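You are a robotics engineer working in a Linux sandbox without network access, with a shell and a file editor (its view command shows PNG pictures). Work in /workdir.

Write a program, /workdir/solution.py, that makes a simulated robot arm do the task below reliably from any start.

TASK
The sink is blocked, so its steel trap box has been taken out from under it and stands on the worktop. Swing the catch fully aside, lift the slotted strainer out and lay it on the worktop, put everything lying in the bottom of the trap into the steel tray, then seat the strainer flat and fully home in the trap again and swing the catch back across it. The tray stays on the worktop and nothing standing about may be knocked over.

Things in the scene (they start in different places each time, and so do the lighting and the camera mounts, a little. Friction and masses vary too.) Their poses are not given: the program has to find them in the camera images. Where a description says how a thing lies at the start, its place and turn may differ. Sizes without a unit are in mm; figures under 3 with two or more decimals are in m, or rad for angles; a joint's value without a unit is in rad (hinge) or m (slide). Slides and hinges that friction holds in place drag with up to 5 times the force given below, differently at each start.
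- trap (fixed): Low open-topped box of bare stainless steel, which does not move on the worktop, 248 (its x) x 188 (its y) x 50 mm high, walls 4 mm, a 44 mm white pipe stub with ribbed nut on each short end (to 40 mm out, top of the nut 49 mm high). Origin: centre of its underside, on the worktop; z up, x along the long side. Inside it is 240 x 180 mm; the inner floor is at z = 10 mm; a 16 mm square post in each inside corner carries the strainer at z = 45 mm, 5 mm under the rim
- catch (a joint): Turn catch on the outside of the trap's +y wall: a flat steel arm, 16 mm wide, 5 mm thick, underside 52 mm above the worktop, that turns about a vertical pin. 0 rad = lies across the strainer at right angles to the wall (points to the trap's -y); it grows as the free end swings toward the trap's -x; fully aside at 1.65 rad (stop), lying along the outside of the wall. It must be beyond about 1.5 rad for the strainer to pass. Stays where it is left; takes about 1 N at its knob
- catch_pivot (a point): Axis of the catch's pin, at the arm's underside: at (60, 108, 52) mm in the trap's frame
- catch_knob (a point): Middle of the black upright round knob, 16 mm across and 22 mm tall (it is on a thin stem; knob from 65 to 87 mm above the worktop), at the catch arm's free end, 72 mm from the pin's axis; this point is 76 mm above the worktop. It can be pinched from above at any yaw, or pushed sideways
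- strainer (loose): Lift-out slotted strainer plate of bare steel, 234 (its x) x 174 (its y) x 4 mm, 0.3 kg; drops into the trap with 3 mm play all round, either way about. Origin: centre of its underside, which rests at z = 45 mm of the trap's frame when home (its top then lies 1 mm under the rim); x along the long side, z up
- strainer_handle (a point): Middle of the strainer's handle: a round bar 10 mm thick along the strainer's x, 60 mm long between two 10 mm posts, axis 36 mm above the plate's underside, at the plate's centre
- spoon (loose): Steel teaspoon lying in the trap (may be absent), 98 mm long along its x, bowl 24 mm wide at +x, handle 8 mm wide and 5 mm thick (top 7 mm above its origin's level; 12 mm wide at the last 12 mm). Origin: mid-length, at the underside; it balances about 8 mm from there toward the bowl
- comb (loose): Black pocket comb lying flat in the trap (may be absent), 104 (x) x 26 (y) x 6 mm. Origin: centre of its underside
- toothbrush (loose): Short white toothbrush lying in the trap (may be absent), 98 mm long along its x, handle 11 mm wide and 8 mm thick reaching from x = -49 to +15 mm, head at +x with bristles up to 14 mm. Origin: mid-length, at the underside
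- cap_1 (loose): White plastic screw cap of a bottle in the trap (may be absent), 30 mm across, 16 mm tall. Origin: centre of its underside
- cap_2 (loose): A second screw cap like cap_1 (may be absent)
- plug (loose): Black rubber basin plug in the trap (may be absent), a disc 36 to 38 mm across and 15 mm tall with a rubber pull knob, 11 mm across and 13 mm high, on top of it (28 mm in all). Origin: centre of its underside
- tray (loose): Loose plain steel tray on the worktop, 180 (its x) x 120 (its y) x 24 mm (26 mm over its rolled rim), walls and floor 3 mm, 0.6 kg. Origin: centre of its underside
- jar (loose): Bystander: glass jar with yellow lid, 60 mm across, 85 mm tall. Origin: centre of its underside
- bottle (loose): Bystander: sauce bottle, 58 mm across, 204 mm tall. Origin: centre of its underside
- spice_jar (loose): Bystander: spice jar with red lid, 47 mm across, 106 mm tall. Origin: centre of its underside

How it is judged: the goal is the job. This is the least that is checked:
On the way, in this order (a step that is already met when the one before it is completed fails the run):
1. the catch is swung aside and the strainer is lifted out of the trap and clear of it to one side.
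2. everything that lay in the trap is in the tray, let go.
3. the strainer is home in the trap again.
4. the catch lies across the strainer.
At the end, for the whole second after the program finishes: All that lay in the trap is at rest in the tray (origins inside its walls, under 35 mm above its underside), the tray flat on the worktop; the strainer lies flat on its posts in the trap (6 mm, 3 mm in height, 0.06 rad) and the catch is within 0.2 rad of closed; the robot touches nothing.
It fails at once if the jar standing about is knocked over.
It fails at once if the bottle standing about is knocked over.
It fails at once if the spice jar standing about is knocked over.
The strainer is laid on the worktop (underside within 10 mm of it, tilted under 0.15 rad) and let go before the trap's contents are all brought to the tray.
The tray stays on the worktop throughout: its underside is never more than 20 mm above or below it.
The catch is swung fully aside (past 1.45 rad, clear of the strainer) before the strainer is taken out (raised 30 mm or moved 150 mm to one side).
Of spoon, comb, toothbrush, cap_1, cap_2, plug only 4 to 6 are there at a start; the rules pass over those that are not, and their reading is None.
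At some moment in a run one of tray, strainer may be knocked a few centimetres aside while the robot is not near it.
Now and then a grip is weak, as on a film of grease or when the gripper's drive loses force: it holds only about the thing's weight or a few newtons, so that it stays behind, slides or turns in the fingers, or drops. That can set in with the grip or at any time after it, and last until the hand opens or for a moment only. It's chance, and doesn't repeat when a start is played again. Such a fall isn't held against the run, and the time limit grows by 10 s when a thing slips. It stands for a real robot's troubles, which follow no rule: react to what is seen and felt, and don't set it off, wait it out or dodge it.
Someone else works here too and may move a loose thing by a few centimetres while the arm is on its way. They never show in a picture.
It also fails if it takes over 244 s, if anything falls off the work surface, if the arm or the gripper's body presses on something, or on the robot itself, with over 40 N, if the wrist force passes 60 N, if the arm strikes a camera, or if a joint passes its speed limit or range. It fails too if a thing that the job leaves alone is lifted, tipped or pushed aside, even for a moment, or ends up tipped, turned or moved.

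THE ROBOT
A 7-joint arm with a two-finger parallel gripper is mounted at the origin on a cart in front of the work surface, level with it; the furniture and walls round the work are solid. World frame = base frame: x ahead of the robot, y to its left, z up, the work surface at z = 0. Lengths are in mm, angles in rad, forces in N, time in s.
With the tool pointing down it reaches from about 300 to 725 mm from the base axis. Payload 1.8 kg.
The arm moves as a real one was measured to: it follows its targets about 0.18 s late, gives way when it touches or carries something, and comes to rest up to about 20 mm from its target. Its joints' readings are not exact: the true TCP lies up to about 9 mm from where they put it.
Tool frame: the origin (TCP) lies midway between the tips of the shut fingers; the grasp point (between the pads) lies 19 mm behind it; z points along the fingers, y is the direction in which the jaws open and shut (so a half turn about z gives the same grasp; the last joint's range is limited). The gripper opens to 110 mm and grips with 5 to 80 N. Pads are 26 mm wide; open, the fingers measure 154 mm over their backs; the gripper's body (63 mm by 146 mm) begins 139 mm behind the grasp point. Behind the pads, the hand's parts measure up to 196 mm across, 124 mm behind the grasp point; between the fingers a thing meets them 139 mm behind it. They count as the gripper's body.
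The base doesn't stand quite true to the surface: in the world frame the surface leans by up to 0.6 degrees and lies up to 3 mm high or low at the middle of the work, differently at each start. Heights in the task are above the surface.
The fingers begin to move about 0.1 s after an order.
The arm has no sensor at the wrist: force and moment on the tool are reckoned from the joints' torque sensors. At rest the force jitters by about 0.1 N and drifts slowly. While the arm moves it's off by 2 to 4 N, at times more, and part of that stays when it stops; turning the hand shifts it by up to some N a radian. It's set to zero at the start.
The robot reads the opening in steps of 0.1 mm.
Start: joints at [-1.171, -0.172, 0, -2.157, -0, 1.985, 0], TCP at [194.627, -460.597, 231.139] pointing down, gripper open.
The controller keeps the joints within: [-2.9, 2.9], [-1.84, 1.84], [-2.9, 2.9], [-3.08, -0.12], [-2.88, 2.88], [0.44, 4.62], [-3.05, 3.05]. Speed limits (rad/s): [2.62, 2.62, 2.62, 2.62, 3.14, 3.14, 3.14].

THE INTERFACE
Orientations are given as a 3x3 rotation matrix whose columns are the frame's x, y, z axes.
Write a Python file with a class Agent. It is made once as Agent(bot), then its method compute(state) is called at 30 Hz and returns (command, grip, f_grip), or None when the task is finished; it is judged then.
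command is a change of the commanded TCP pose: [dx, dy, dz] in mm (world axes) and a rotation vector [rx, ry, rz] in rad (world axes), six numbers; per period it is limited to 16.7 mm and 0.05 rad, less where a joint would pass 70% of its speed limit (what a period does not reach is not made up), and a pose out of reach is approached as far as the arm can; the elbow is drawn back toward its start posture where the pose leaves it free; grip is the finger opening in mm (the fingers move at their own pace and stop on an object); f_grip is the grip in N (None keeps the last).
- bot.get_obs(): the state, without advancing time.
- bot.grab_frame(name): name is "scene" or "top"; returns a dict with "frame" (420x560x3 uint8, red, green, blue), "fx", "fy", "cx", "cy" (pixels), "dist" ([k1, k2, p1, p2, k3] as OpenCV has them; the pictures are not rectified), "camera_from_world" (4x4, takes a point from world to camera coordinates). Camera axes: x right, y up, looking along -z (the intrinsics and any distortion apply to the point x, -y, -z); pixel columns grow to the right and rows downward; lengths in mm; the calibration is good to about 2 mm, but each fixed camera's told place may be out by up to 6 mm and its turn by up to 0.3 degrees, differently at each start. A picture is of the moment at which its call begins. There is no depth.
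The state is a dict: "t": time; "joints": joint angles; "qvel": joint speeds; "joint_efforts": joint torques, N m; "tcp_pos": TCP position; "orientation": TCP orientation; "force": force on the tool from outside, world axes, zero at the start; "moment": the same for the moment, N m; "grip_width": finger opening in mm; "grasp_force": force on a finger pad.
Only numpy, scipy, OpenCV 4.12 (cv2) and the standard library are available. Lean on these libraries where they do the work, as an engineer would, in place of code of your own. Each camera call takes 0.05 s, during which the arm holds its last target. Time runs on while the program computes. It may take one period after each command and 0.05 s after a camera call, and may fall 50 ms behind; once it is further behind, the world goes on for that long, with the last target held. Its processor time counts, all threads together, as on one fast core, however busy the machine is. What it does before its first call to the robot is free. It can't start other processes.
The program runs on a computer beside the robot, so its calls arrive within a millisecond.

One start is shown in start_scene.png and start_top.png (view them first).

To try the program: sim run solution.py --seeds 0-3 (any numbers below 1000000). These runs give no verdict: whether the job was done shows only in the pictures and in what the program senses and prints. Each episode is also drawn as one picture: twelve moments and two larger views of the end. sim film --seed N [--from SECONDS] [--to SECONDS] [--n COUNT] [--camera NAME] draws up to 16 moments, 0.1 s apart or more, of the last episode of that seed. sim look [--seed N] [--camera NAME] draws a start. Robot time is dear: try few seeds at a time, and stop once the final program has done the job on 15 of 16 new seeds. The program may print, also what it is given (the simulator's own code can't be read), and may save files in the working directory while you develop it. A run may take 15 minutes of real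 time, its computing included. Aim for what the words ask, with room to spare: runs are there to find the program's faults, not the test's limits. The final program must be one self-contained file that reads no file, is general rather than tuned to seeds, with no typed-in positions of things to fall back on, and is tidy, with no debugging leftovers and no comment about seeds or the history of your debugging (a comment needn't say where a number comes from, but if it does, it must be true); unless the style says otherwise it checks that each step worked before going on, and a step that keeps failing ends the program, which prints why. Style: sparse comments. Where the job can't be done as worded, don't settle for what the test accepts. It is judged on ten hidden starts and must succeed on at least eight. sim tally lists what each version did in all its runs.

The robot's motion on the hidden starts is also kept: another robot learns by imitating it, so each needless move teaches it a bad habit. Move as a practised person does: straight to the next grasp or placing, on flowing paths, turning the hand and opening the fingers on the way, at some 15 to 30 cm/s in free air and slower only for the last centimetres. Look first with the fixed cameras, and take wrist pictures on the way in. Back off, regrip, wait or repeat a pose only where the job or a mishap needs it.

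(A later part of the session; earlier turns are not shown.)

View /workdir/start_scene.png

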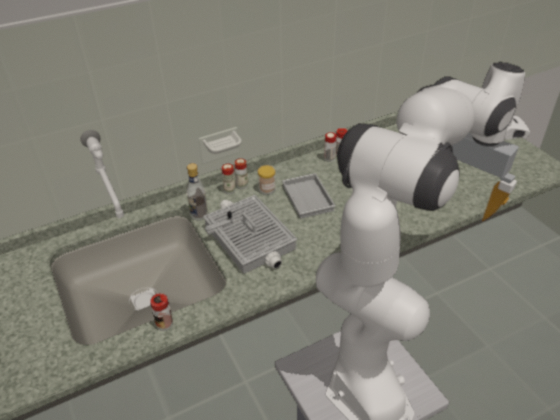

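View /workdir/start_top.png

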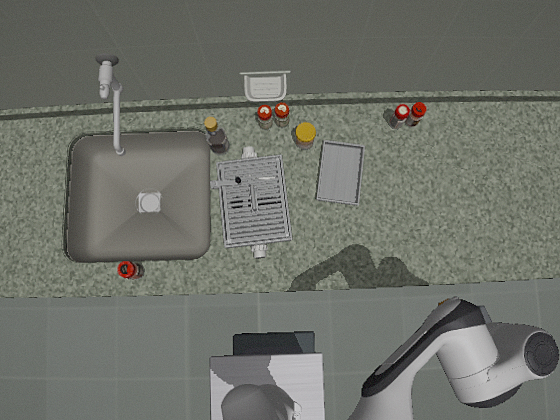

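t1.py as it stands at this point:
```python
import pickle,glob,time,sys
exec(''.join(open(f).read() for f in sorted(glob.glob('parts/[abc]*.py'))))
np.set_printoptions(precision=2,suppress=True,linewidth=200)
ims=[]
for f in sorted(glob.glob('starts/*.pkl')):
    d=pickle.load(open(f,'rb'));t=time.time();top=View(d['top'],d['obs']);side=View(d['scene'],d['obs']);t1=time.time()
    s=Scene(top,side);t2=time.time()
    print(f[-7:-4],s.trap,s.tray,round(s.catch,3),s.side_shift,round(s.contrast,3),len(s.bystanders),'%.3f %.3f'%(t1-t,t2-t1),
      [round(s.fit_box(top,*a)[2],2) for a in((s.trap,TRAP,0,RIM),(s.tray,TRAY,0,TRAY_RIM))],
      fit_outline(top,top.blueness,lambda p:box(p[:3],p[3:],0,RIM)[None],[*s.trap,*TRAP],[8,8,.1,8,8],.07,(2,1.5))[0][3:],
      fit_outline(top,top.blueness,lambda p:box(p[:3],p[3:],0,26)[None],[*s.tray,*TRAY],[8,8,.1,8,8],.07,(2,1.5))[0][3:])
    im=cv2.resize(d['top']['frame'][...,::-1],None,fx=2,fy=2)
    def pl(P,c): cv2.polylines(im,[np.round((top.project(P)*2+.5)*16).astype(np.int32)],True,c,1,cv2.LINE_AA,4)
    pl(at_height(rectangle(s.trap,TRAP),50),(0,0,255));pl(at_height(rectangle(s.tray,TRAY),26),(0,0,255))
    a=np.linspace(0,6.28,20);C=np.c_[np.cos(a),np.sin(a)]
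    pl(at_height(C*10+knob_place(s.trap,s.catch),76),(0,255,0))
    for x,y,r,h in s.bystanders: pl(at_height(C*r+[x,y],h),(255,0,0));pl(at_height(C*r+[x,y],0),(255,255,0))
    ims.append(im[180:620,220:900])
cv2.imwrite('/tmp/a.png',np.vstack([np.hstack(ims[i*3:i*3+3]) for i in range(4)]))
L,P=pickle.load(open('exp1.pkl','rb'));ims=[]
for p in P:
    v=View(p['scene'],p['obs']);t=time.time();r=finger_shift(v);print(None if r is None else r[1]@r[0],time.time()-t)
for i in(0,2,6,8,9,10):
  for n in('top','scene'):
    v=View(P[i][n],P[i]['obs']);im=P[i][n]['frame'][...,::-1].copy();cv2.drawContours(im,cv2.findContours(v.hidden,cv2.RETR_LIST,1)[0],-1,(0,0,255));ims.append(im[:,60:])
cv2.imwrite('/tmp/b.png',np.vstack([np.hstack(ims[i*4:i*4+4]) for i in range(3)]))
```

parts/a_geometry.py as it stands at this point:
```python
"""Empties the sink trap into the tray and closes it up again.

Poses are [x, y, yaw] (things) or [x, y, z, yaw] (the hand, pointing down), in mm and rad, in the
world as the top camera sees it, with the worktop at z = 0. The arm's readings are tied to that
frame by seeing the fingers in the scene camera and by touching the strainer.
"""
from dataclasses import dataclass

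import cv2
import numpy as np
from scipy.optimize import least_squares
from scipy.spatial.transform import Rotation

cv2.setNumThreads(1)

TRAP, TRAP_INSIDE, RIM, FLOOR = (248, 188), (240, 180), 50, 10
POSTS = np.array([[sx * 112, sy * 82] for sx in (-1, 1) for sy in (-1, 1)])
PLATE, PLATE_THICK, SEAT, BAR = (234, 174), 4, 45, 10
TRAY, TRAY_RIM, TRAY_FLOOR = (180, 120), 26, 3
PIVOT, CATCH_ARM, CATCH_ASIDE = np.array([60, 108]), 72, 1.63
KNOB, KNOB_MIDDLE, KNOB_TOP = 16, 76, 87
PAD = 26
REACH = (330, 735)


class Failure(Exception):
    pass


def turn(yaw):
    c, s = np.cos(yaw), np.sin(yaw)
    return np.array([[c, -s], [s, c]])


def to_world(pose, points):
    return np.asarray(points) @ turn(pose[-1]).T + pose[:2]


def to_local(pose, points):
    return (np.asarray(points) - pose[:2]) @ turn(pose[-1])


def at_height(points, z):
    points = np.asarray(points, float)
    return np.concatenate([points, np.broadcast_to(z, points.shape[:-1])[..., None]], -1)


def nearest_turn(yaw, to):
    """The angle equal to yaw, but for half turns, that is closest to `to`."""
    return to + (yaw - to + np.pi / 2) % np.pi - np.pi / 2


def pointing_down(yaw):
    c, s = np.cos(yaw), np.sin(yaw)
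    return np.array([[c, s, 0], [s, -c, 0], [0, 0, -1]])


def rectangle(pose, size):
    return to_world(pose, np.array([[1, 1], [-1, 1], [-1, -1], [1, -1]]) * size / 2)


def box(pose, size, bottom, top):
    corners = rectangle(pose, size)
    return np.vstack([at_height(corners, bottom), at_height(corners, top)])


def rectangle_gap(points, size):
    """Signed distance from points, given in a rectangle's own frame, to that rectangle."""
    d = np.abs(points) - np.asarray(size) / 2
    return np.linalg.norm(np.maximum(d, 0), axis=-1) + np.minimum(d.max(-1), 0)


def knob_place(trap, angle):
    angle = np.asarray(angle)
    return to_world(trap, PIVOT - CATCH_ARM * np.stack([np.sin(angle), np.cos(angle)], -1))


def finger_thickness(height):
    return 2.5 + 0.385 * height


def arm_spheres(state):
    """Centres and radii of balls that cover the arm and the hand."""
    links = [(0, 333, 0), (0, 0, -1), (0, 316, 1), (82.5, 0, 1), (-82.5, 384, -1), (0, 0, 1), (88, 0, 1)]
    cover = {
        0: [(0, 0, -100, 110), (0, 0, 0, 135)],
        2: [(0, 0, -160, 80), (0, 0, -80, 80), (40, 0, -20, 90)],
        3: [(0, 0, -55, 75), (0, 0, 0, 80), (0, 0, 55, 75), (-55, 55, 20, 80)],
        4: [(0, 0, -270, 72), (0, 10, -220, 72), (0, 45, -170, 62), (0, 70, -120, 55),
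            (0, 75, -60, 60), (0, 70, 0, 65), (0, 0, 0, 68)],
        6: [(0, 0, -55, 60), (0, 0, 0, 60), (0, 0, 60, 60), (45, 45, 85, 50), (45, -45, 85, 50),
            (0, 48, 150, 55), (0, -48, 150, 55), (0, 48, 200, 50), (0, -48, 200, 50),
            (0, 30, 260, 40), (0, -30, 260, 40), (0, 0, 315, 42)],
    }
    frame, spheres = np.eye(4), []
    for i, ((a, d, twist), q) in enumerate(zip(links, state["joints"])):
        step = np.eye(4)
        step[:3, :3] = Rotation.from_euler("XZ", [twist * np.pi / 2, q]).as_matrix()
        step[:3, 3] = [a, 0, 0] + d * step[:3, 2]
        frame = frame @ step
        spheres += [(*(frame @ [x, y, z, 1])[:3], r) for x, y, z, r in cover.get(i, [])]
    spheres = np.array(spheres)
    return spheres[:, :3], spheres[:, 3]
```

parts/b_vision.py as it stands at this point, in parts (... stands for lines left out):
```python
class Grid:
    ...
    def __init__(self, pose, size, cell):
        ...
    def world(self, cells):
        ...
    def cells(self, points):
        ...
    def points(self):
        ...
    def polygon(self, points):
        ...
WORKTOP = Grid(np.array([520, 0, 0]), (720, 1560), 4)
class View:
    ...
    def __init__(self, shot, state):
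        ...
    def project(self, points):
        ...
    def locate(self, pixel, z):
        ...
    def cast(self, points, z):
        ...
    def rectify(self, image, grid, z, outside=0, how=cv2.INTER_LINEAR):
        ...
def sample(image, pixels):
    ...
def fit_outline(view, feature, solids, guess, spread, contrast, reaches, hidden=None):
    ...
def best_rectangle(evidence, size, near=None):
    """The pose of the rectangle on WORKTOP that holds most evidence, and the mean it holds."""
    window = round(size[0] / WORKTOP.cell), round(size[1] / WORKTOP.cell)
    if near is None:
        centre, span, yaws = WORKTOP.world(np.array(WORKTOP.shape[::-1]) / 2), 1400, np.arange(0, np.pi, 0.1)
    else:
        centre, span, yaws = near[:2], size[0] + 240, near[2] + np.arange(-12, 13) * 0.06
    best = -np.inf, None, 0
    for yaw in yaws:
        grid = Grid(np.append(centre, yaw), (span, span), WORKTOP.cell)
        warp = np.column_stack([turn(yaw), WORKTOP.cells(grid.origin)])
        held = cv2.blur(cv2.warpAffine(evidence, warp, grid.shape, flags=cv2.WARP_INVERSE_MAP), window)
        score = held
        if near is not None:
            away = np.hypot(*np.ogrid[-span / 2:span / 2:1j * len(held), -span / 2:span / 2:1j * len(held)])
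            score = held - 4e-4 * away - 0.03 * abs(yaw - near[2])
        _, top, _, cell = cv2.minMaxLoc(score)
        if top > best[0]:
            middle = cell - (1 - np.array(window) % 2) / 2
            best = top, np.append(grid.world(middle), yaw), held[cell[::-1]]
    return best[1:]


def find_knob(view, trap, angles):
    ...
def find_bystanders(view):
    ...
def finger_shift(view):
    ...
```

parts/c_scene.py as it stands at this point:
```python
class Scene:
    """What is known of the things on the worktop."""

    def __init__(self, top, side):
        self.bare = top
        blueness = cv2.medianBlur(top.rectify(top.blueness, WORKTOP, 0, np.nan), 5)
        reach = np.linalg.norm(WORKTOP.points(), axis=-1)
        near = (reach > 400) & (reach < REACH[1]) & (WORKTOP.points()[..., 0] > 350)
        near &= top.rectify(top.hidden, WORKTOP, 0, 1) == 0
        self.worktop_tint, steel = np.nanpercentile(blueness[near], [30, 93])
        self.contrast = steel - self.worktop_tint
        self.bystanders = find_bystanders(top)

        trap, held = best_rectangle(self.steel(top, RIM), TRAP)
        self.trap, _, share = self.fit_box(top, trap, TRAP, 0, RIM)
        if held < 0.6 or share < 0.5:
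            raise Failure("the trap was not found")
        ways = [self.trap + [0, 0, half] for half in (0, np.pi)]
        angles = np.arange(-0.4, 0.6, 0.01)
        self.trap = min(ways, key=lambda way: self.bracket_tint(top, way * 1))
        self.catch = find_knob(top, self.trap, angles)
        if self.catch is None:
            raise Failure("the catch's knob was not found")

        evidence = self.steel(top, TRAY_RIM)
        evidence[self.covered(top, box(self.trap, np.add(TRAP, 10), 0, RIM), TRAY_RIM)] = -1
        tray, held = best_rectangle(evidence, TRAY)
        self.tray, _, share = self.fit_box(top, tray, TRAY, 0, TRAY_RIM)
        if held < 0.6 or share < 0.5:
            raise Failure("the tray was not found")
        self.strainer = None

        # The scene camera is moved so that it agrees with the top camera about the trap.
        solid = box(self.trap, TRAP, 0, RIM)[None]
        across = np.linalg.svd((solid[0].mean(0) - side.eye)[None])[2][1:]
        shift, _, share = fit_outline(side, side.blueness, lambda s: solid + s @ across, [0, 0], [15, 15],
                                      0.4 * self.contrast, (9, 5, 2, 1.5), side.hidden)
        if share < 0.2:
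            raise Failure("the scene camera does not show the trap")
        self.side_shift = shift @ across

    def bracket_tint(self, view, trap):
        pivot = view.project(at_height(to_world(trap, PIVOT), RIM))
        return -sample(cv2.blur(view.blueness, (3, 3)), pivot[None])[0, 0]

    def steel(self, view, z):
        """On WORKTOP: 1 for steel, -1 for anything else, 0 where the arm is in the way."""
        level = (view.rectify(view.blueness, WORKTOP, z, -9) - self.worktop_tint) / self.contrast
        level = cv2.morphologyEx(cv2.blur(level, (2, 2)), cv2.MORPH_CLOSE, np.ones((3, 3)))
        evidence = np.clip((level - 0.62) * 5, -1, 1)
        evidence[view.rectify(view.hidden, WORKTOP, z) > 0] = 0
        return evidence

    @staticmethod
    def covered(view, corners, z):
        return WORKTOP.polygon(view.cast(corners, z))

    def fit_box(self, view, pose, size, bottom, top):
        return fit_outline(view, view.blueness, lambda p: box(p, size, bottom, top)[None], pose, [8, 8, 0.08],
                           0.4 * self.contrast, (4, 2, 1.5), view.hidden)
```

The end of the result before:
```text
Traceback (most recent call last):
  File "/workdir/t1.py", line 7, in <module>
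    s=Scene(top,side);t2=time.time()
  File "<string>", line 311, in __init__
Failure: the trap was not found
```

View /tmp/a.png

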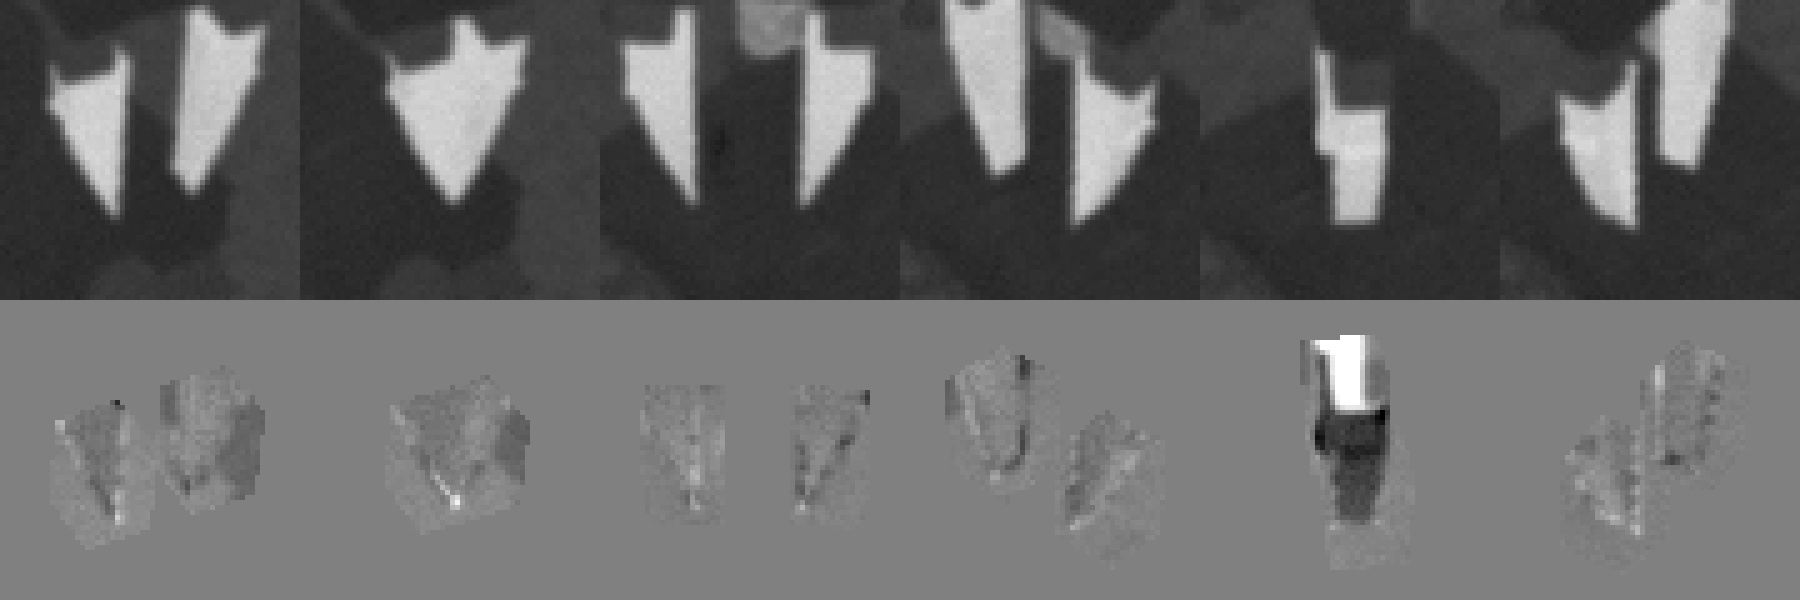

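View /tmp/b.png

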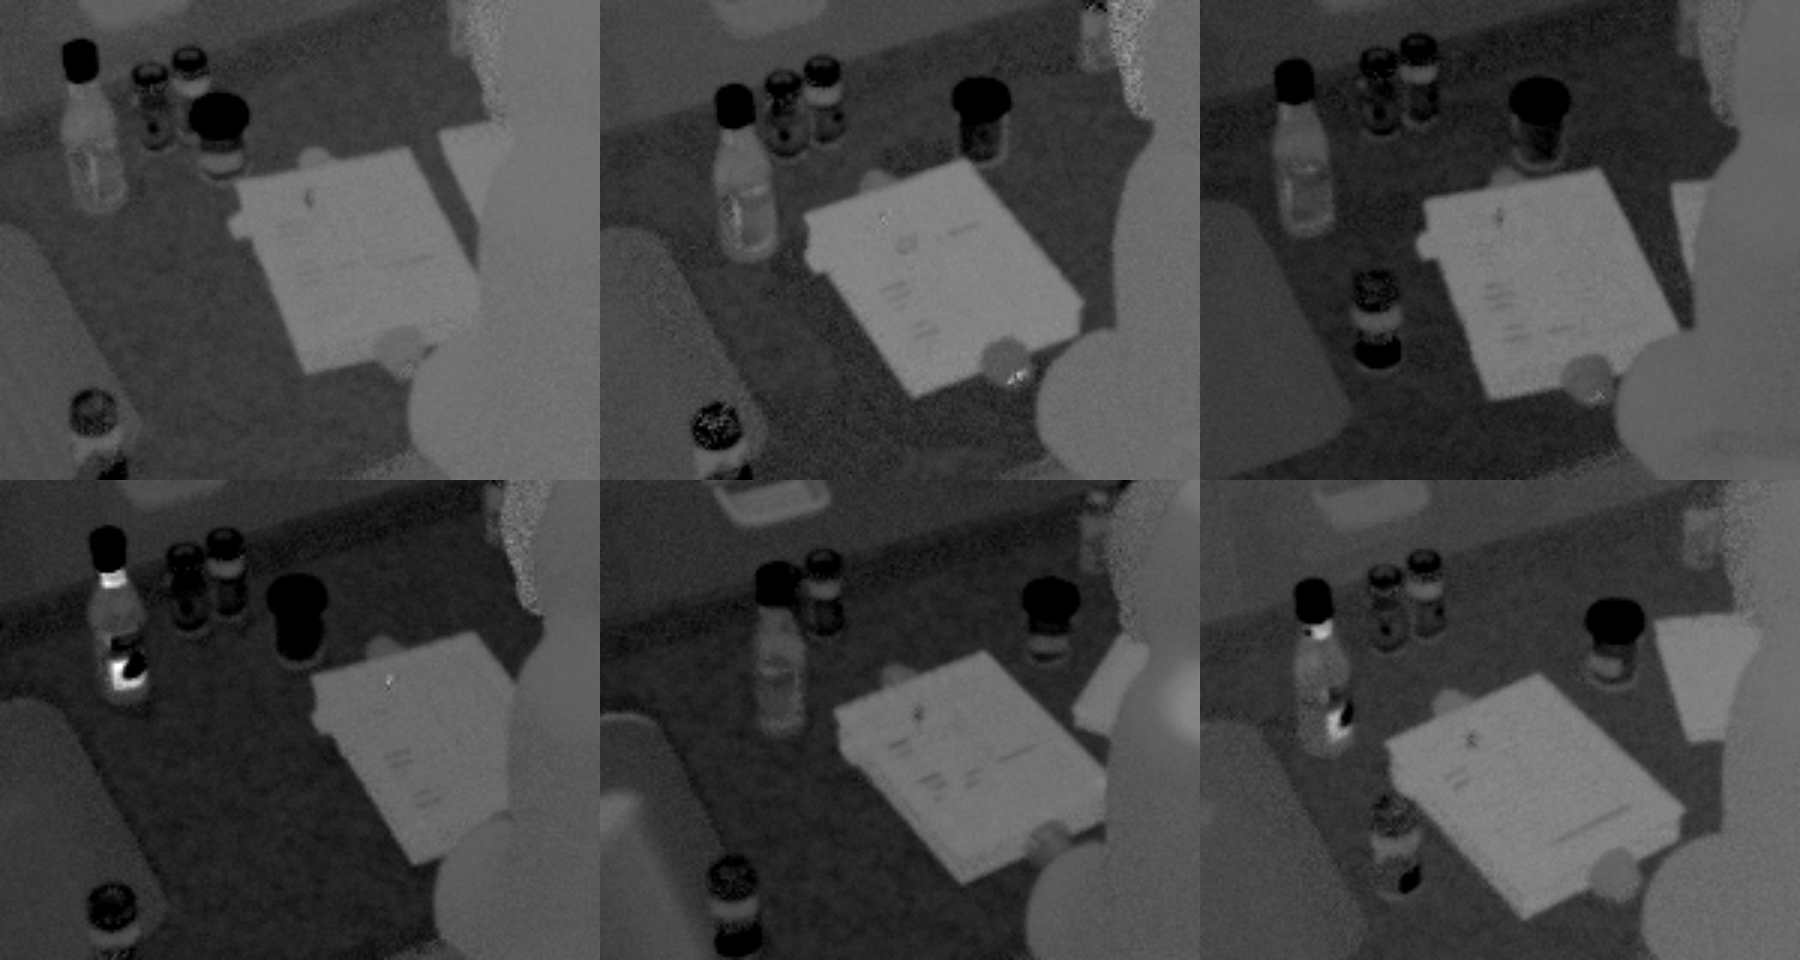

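```bash
cd /workdir; cat > /tmp/t.py <<'E'
import pickle,glob,time,sys
exec(''.join(open(f).read() for f in sorted(glob.glob('parts/[abc]*.py'))))
ims=[]
for f in sorted(glob.glob('starts/*.pkl')):
    d=pickle.load(open(f,'rb'));top=View(d['top'],d['obs']);side=View(d['scene'],d['obs'])
    s=Scene.__new__(Scene)
    try: s.__init__(top,side)
    except Failure as e: print(e,end=' ')
    e=s.steel(top,50);print(s.worktop_tint,s.contrast,best_rectangle(e,TRAP),getattr(s,'trap',0))
    ims.append((e*127+128).astype(np.uint8))
cv2.imwrite('/tmp/a.png',np.vstack([np.hstack(ims[i*8:i*8+8]) for i in range(3)]))
E
python3 /tmp/t.py
```

View /tmp/a.png

```text
the trap was not found -0.11754776239395141 0.13174256570637227 (array([ 543.75198339, -118.70978096,    2.9       ]), np.float64(0.9852415402041234)) [ 545.6280356  -123.33157439    2.94515536]
the trap was not found -0.1517709732055664 0.13761039786040782 (array([ 5.44515503e+02, -5.87375677e+01,  2.00000000e-01]), np.float64(0.9913491720549038)) [ 5.46297180e+02 -6.19401894e+01  1.77656406e-01]
the trap was not found -0.12626156210899353 0.12573913764208555 (array([578.2992145 , -42.38917038,   3.        ]), np.float64(0.9937673546023235)) [578.20048281 -46.28864823   2.97898997]
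the tray was not found -0.10063938498497009 0.14252574257552625 (array([592., -38.,   0.]), np.float64(0.9921757515174515)) [ 5.96441598e+02 -3.94410230e+01  3.31201949e-02]
the tray was not found -0.11504645198583603 0.1652289704233408 (array([555.66835465, -31.08235021,   3.        ]), np.float64(0.9886233398373155)) [555.39689351 -35.99135355   6.11169622]
-0.12956438958644867 0.1682484857738018 (array([610.92422763, -25.72150323,   3.1       ]), np.float64(0.9796849139440822)) [614.87400083 -27.27565218   6.19252264]
the trap was not found -0.09761148244142533 0.12265207543969155 (array([569.95608871,  48.04577674,   3.1       ]), np.float64(0.9996777960307104)) [569.73641784  42.34436013   3.08810433]
the trap was not found -0.11754352003335952 0.11296904468908905 (array([591.290865  ,  20.40586937,   3.        ]), np.float64(0.9917264518443653)) [590.97875196  15.8688781    3.03501698]
the tray was not found -0.14936797320842743 0.17487745732069016 (array([ 5.43530718e+02, -1.12422149e+02,  1.00000000e-01]), np.float64(0.9934074207488758)) [ 5.44564376e+02 -1.18459334e+02  1.15334428e-01]
the trap was not found -0.12134506553411484 0.12660367833450437 (array([ 6.01606993e+02, -1.01130768e+01,  1.00000000e-01]), np.float64(0.9980112450525916)) [ 6.05087743e+02 -1.34921241e+01  1.09546634e-01]
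the trap was not found -0.1131986677646637 0.15445420518517494 (array([ 565.87204403, -101.22424014,    3.        ]), np.float64(0.9981264764012904)) [ 567.69365662 -105.42821345    2.99904773]
the tray was not found -0.11292552947998047 0.12798909284174442 (array([610.54345442, -42.94504065,   3.        ]), np.float64(0.9801008563492585)) [610.21135243 -46.87289209   6.09586406]
the trap was not found -0.10915405303239822 0.10652190616354347 (array([587.33089501,  20.97034941,   3.        ]), np.float64(0.9989451357361906)) [589.4381471   17.05314734   3.00904205]
the trap was not found -0.11292173564434052 0.09544920399785042 (array([620.15683449, -32.19409075,   3.        ]), np.float64(0.9872524243517711)) [620.97287996 -30.62604541   3.04068791]
the trap was not found -0.11855058372020721 0.15096870064735413 (array([ 5.28781317e+02, -4.15202681e+01,  2.00000000e-01]), np.float64(0.9813562723983026)) [ 5.28772267e+02 -3.98486235e+01  1.48273332e-01]
the trap was not found -0.11664800345897675 0.11635897582164034 (array([505.32631465, -44.10843976,   3.        ]), np.float64(0.9814337633775648)) [504.96107552 -47.37125086   2.96086692]
the trap was not found -0.11916385591030121 0.09947862848639488 (array([586.27969342, -40.70972973,   3.1       ]), np.float64(0.9968500539126482)) [586.1311243  -45.33226228   3.08229409]
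the trap was not found -0.15754657983779907 0.1446176313236356 (array([ 509.01963781, -165.60522127,    3.1       ]), np.float64(0.9977335970254273)) [ 506.50877408 -170.08616518    3.08967704]
-0.12759168148040773 0.14414060547947885 (array([570.94375456, -37.30024033,   3.        ]), np.float64(0.9933651787087713)) [570.31990557 -43.71853724   6.11543516]
the tray was not found -0.11215025931596756 0.10526508558541536 (array([574.89511478,  -9.58045042,   3.        ]), np.float64(0.9916787980550612)) [574.45429628 -13.80590317   6.10858633]
the trap was not found -0.11806608736515045 0.15005354210734367 (array([548., -78.,   0.]), np.float64(1.0)) [ 5.49022813e+02 -8.04622052e+01  1.08400641e-02]
the trap was not found -0.09982509911060333 0.12807095795869827 (array([538.10059556,  72.43273971,   3.        ]), np.float64(0.9971256882624585)) [537.96531562  69.70866535   2.94616934]
the trap was not found -0.11490181088447571 0.13565779477357864 (array([5.30352707e+02, 1.89184008e+01, 1.00000000e-01]), np.float64(0.9846230726453861)) [5.27697980e+02 1.41254003e+01 5.77127394e-02]
the trap was not found -0.14515868425369263 0.1789572310447693 (array([517.21483437, -74.08614979,   3.        ]), np.float64(0.9946413541566843)) [514.2045858  -81.24862064   2.98195106]
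```

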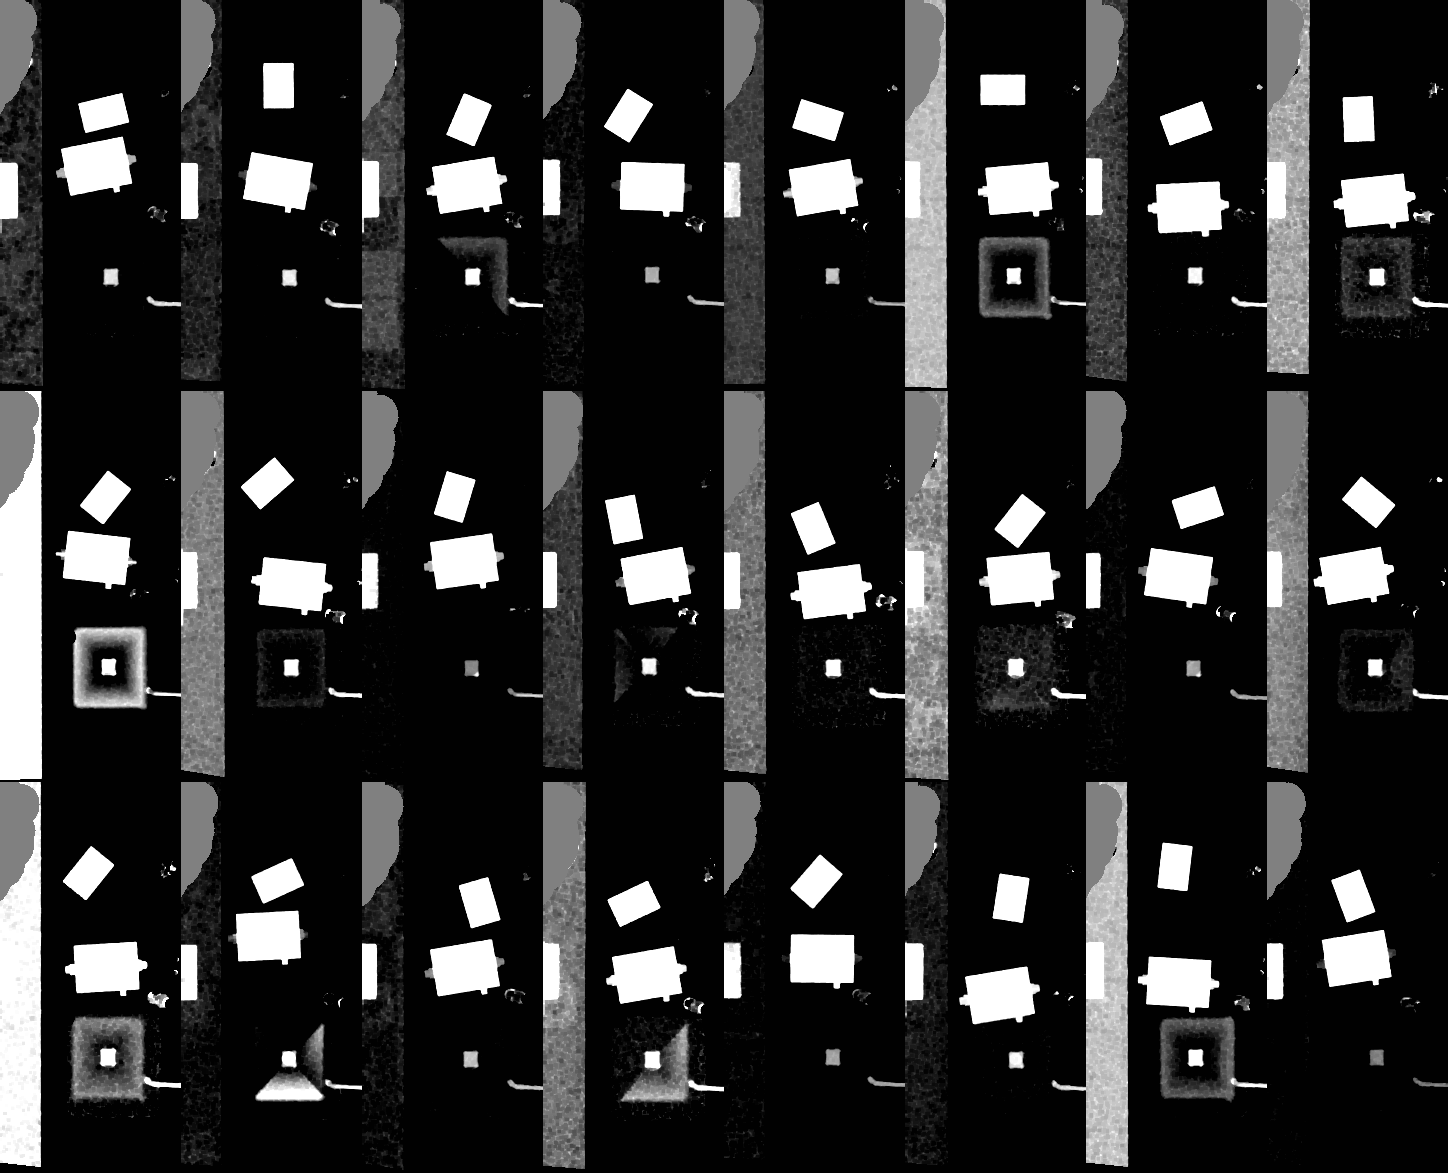

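```bash
cd /workdir; cat > /tmp/t.py <<'E'
import pickle,glob,time,sys
exec(''.join(open(f).read() for f in sorted(glob.glob('parts/[abc]*.py'))))
np.set_printoptions(precision=2,suppress=True,linewidth=200)
ims=[]
for f in sorted(glob.glob('starts/*.pkl'))[:24:3]:
    d=pickle.load(open(f,'rb'));top=View(d['top'],d['obs']);side=View(d['scene'],d['obs'])
    s=Scene.__new__(Scene)
    try: s.__init__(top,side)
    except Failure as e: print(e,end=' ')
    r=fit_outline(top,top.blueness,lambda p:box(p[:3],p[3:],0,RIM)[None],[*s.trap,*TRAP],[8,8,.1,8,8],.07,(4,2,1.5));print(r)
    p=r[0][:3];p[2]=nearest_turn(p[2],0)
    g=Grid(p,(300,240),.7);im=top.rectify(top.image,g,50,how=cv2.INTER_CUBIC)[...,::-1].clip(0,255).astype(np.uint8)
    b=cv2.cvtColor((top.rectify(top.blueness,g,50)*800+180).clip(0,255).astype(np.uint8),8)
    for i in(im,b):cv2.polylines(i,[g.cells(rectangle(p,TRAP)).round().astype(int)],True,(0,0,255))
    ims.append(np.hstack([im,b]))
cv2.imwrite('/tmp/a.png',np.vstack([np.hstack(ims[i*2:i*2+2]) for i in range(4)]))
E
python3 /tmp/t.py
```

View /tmp/a.png

```text
the trap was not found (array([ 544.34, -119.69,    2.94,  251.34,  194.62]), array([0.4 , 0.3 , 0.  , 0.8 , 0.58]), np.float64(0.8374384236453202))
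the tray was not found (array([596.17, -36.87,   0.03, 249.16, 193.19]), array([0.39, 0.3 , 0.  , 0.77, 0.6 ]), np.float64(0.8636363636363636))
the trap was not found (array([570.01,  45.07,   3.09, 251.51, 193.35]), array([0.41, 0.34, 0.  , 0.81, 0.68]), np.float64(0.7939698492462312))
the trap was not found (array([604.75, -10.83,   0.11, 249.21, 193.3 ]), array([0.42, 0.31, 0.  , 0.84, 0.62]), np.float64(0.8061224489795918))
the trap was not found (array([589.92,  19.05,   3.01, 249.57, 192.31]), array([0.4 , 0.32, 0.  , 0.8 , 0.64]), np.float64(0.8307692307692308))
the trap was not found (array([506.56, -44.76,   2.96, 250.65, 193.62]), array([0.38, 0.29, 0.  , 0.76, 0.56]), np.float64(0.8585365853658536))
(array([570.69, -41.16,   6.12, 248.95, 193.25]), array([0.4 , 0.31, 0.  , 0.8 , 0.6 ]), np.float64(0.8434343434343434))
the trap was not found (array([537.64,  69.88,   2.98, 253.13, 192.08]), array([0.42, 0.33, 0.  , 0.84, 0.65]), np.float64(0.7878787878787878))
```

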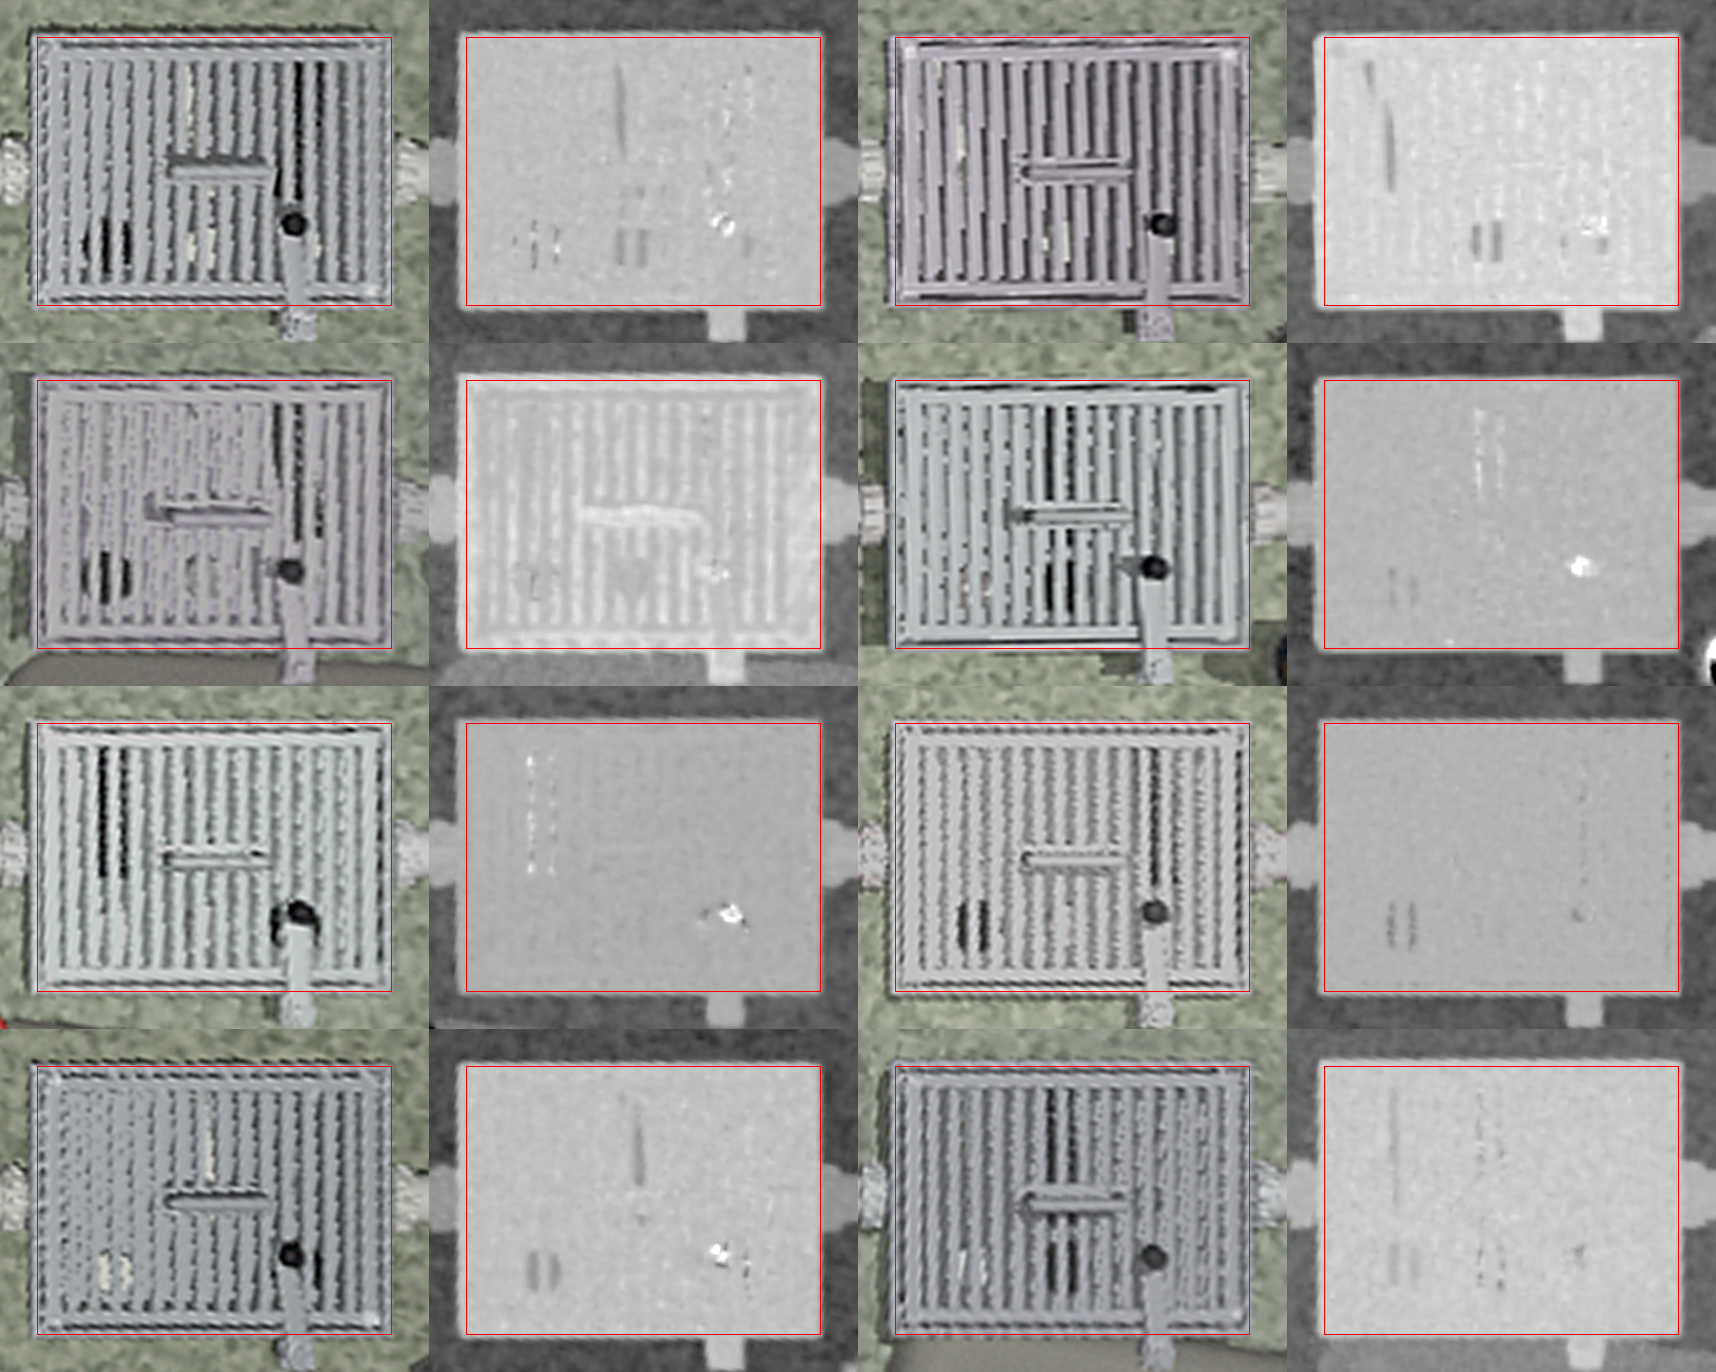

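```bash
cd /workdir; python3 - <<'E'
import re
def sub(f,a,b):
    s=open(f).read(); assert a in s,a; open(f,'w').write(s.replace(a,b))
sub('parts/a_geometry.py','''def box(pose, size, bottom, top):
    corners = rectangle(pose, size)
    return np.vstack([at_height(corners, bottom), at_height(corners, top)])
''','''def box(pose, size, bottom, top, lip=0):
    return np.vstack([at_height(rectangle(pose, size), bottom),
                      at_height(rectangle(pose, np.add(size, 2 * lip)), top)])
''')
sub('parts/a_geometry.py','PAD = 26\n','PAD = 26\nLIP = 2.5  # overhang of the rolled rims, as it shows in the pictures\n')
sub('parts/b_vision.py','''        held = cv2.blur(cv2.warpAffine(evidence, warp, grid.shape, flags=cv2.WARP_INVERSE_MAP), window)
        score = held
        if near is not None:
''','''        turned = cv2.warpAffine(evidence, warp, grid.shape, flags=cv2.WARP_INVERSE_MAP)
        held = cv2.blur(turned, window)
        if near is None:
            score = held - 0.5 * cv2.blur(turned, (window[0] + 10, window[1] + 10))
        else:
''')
sub('parts/c_scene.py','''    def fit_box(self, view, pose, size, bottom, top):
        return fit_outline(view, view.blueness, lambda p: box(p, size, bottom, top)[None], pose, [8, 8, 0.08],
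''','''    def fit_box(self, view, pose, size, bottom, top, lip=LIP):
        return fit_outline(view, view.blueness, lambda p: box(p, size, bottom, top, lip)[None], pose, [8, 8, 0.08],
''')
sub('parts/c_scene.py','box(self.trap, TRAP, 0, RIM)[None]','box(self.trap, TRAP, 0, RIM, LIP)[None]')
sub('parts/c_scene.py','cv2.morphologyEx(cv2.blur(level, (2, 2)), cv2','cv2.morphologyEx(level, cv2')
sub('parts/c_scene.py','''    def bracket_tint''','''    def bare_worktop(self, view):
        """On WORKTOP: where the speckled green surface shows."""
        image = view.rectify(view.image, WORKTOP, 0) + 3
        tint = cv2.blur(np.log(image[..., ::2] / image[..., 1:2]), (3, 3))
        shade = cv2.GaussianBlur(np.log(image[..., 1]), (0, 0), 0.8)
        speckle = np.abs(shade - cv2.blur(shade, (7, 7)))
        speckle = cv2.blur(np.minimum(speckle, 0.03), (9, 9))
        alike = np.abs(tint[..., 1] - self.worktop_tint) < 0.3 * self.contrast
        alike &= np.abs(tint[..., 0] - np.median(tint[alike, 0])) < 0.04
        self.dbg=speckle,alike
        bare = alike & (speckle > 0.6 * np.median(speckle[alike])) & (view.rectify(view.hidden, WORKTOP, 0, 1) == 0)
        return cv2.medianBlur(bare.astype(np.uint8), 5) > 0

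    def bracket_tint''')
sub('t1.py','box(p[:3],p[3:],0,RIM)','box(p[:3],p[3:],0,RIM,LIP)')
sub('t1.py','box(p[:3],p[3:],0,26)','box(p[:3],p[3:],0,26,LIP)')
sub('t1.py','    ims.append(im[180','    fr.append(s.bare_worktop(top).astype(np.uint8)*155+s.dbg[1].astype(np.uint8)*100)\n    ims.append(im[180')
sub('t1.py','ims=[]\nfor f','ims=[];fr=[]\nfor f')
sub('t1.py','L,P=',"cv2.imwrite('/tmp/c.png',np.vstack([np.hstack(fr[i*8:i*8+8]) for i in range(3)]))\nL,P=")
E
python3 t1.py
```

```text
s00 [ 543.14 -119.64    6.08] [ 576.56 -337.07    2.9 ] 0.13 [-8.4  -4.66 -5.61] 0.132 8 0.020 0.150 [np.float64(0.61), np.float64(0.79)] [248.92 189.64] [180.71 121.32]
s01 [544.62 -59.43   0.18] [ 550.89 -449.74    1.56] 0.055 [ 2.47 -0.66  2.57] 0.138 8 0.009 0.144 [np.float64(0.92), np.float64(0.92)] [247.9  188.53] [179.19 120.26]
s02 [577.84 -43.1    6.12] [ 589.94 -309.66    1.97] 0.095 [-3.26  5.32 -5.46] 0.126 8 0.011 0.166 [np.float64(0.65), np.float64(0.71)] [247.93 189.26] [180.33 121.95]
s03 [594.68 -36.89   0.03] [ 501.87 -326.58    2.13] 0.03 [3.71 5.97 1.06] 0.143 8 0.013 0.164 [np.float64(0.86), np.float64(0.96)] [246.83 188.23] [180.26 120.72]
s04 [554.62 -33.52   6.11] [ 536.42 -308.32    0.31] 0.105 [6.53 1.2  5.46] 0.165 8 0.013 0.154 [np.float64(0.8), np.float64(0.96)] [246.98 187.68] [180.17 119.54]
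s05 [614.8  -29.59   6.19] [ 552.43 -431.66    0.  ] 0.04 [6.52 5.14 4.23] 0.168 8 0.011 0.173 [np.float64(0.66), np.float64(0.8)] [245.29 187.58] [178.81 118.42]
s06 [568.66  43.14   6.24] [ 561.66 -293.87    2.79] 0.165 [8.92 5.03 6.29] 0.123 8 0.013 0.125 [np.float64(0.62), np.float64(0.58)] [249.03 190.22] [181.59 121.86]
s07 [589.14  18.23   6.18] [ 526.52 -311.88    1.53] 0.07 [-5.07 -1.48 -4.52] 0.113 8 0.008 0.123 [np.float64(0.73), np.float64(0.85)] [247.92 188.83] [180.02 120.63]
s08 [ 543.36 -115.85    0.11] [ 584.21 -364.84    2.24] 0.15 [ 6.78 -2.38  7.57] 0.175 8 0.012 0.127 [np.float64(0.87), np.float64(0.79)] [247.48 188.54] [179.57 121.56]
s09 [603.38 -10.96   0.11] [ 506.56 -421.42    2.42] 0.145 [-4.34  0.88 -4.68] 0.127 8 0.008 0.121 [np.float64(0.75), np.float64(0.84)] [246.74 188.25] [179.6  121.16]
s10 [ 566.66 -102.44    6.14] [ 530.84 -365.72    1.87] 0.055 [ 0.98 -1.65  1.77] 0.154 8 0.010 0.141 [np.float64(0.81), np.float64(0.96)] [247.19 188.82] [179.51 120.7 ]
s11 [609.21 -44.01   6.1 ] [ 484.49 -273.67    1.38] 0.03 [ 0.77  1.74 -0.02] 0.128 8 0.013 0.140 [np.float64(0.74), np.float64(0.89)] [246.55 188.27] [181.22 120.25]
s12 [588.62  18.65   6.15] [ 517.48 -237.8     1.18] 0.08 [ 2.17 -7.55  5.17] 0.107 8 0.012 0.129 [np.float64(0.79), np.float64(0.93)] [247.17 188.56] [180.75 120.48]
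Traceback (most recent call last):
  File "/workdir/t1.py", line 7, in <module>
    s=Scene(top,side);t2=time.time()
  File "<string>", line 320, in __init__
Failure: the catch's knob was not found
```

```bash
cd /workdir; cat > /tmp/t.py <<'E'
import pickle,glob,time,sys
exec(''.join(open(f).read() for f in sorted(glob.glob('parts/[abc]*.py'))))
np.set_printoptions(precision=2,suppress=True,linewidth=200)
ims=[]
for f in sorted(glob.glob('starts/*.pkl')):
    d=pickle.load(open(f,'rb'));top=View(d['top'],d['obs']);side=View(d['scene'],d['obs'])
    s=Scene.__new__(Scene)
    try: s.__init__(top,side)
    except Failure as e: print(e,end=' ')
    p=s.trap;side.eye-=getattr(s,'side_shift',0)
    print(f,p,s.catch,find_knob(side,p,np.arange(-.4,.6,.01)))
    g=Grid(np.r_[to_world(p,[50,50]),p[2]],(130,130),.6)
    for v in(top,side):
      im=v.rectify(v.image,g,76,how=cv2.INTER_CUBIC)[...,::-1].clip(0,255).astype(np.uint8)
      cv2.polylines(im,[g.cells(knob_place(p,np.arange(0,1.65,.05))).round().astype(int)],False,(0,0,255))
      ims.append(im)
cv2.imwrite('/tmp/a.png',np.vstack([np.hstack(ims[i*8:i*8+8]) for i in range(6)]))
E
python3 /tmp/t.py
```

View /tmp/a.png

```text
starts/s00.pkl [ 543.14 -119.64    6.08] 0.13000000000000045 None
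starts/s01.pkl [544.62 -59.43   0.18] 0.05500000000000038 0.06500000000000039
starts/s02.pkl [577.84 -43.1    6.12] 0.09500000000000042 0.15500000000000047
starts/s03.pkl [594.68 -36.89   0.03] 0.03000000000000036 0.06500000000000039
starts/s04.pkl [554.62 -33.52   6.11] 0.10500000000000043 None
starts/s05.pkl [614.8  -29.59   6.19] 0.04000000000000037 None
starts/s06.pkl [568.66  43.14   6.24] 0.16500000000000048 None
starts/s07.pkl [589.14  18.23   6.18] 0.0700000000000004 None
starts/s08.pkl [ 543.36 -115.85    0.11] 0.15000000000000047 None
starts/s09.pkl [603.38 -10.96   0.11] 0.14500000000000046 None
starts/s10.pkl [ 566.66 -102.44    6.14] 0.05500000000000038 None
starts/s11.pkl [609.21 -44.01   6.1 ] 0.03000000000000036 None
starts/s12.pkl [588.62  18.65   6.15] 0.0800000000000004 None
the catch's knob was not found starts/s13.pkl [618.82 -33.63   6.19] None None
starts/s14.pkl [527.32 -43.03   0.15] 0.09500000000000042 None
starts/s15.pkl [505.38 -44.59   6.1 ] 0.11000000000000043 None
starts/s16.pkl [584.08 -42.25   6.22] 0.13000000000000045 None
starts/s17.pkl [ 506.15 -167.58    6.23] 0.05000000000000037 0.015000000000000346
starts/s18.pkl [569.27 -40.9    6.12] 0.15500000000000047 None
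starts/s19.pkl [573.53 -12.     6.11] 0.025000000000000355 0.15000000000000047
starts/s20.pkl [549.96 -77.74   0.01] 0.05000000000000038 0.09000000000000041
starts/s21.pkl [537.31  68.37   6.12] 0.13500000000000045 None
starts/s22.pkl [527.66  17.08   0.06] 0.08500000000000041 None
starts/s23.pkl [515.42 -78.18   6.12] 0.10500000000000043 None
```

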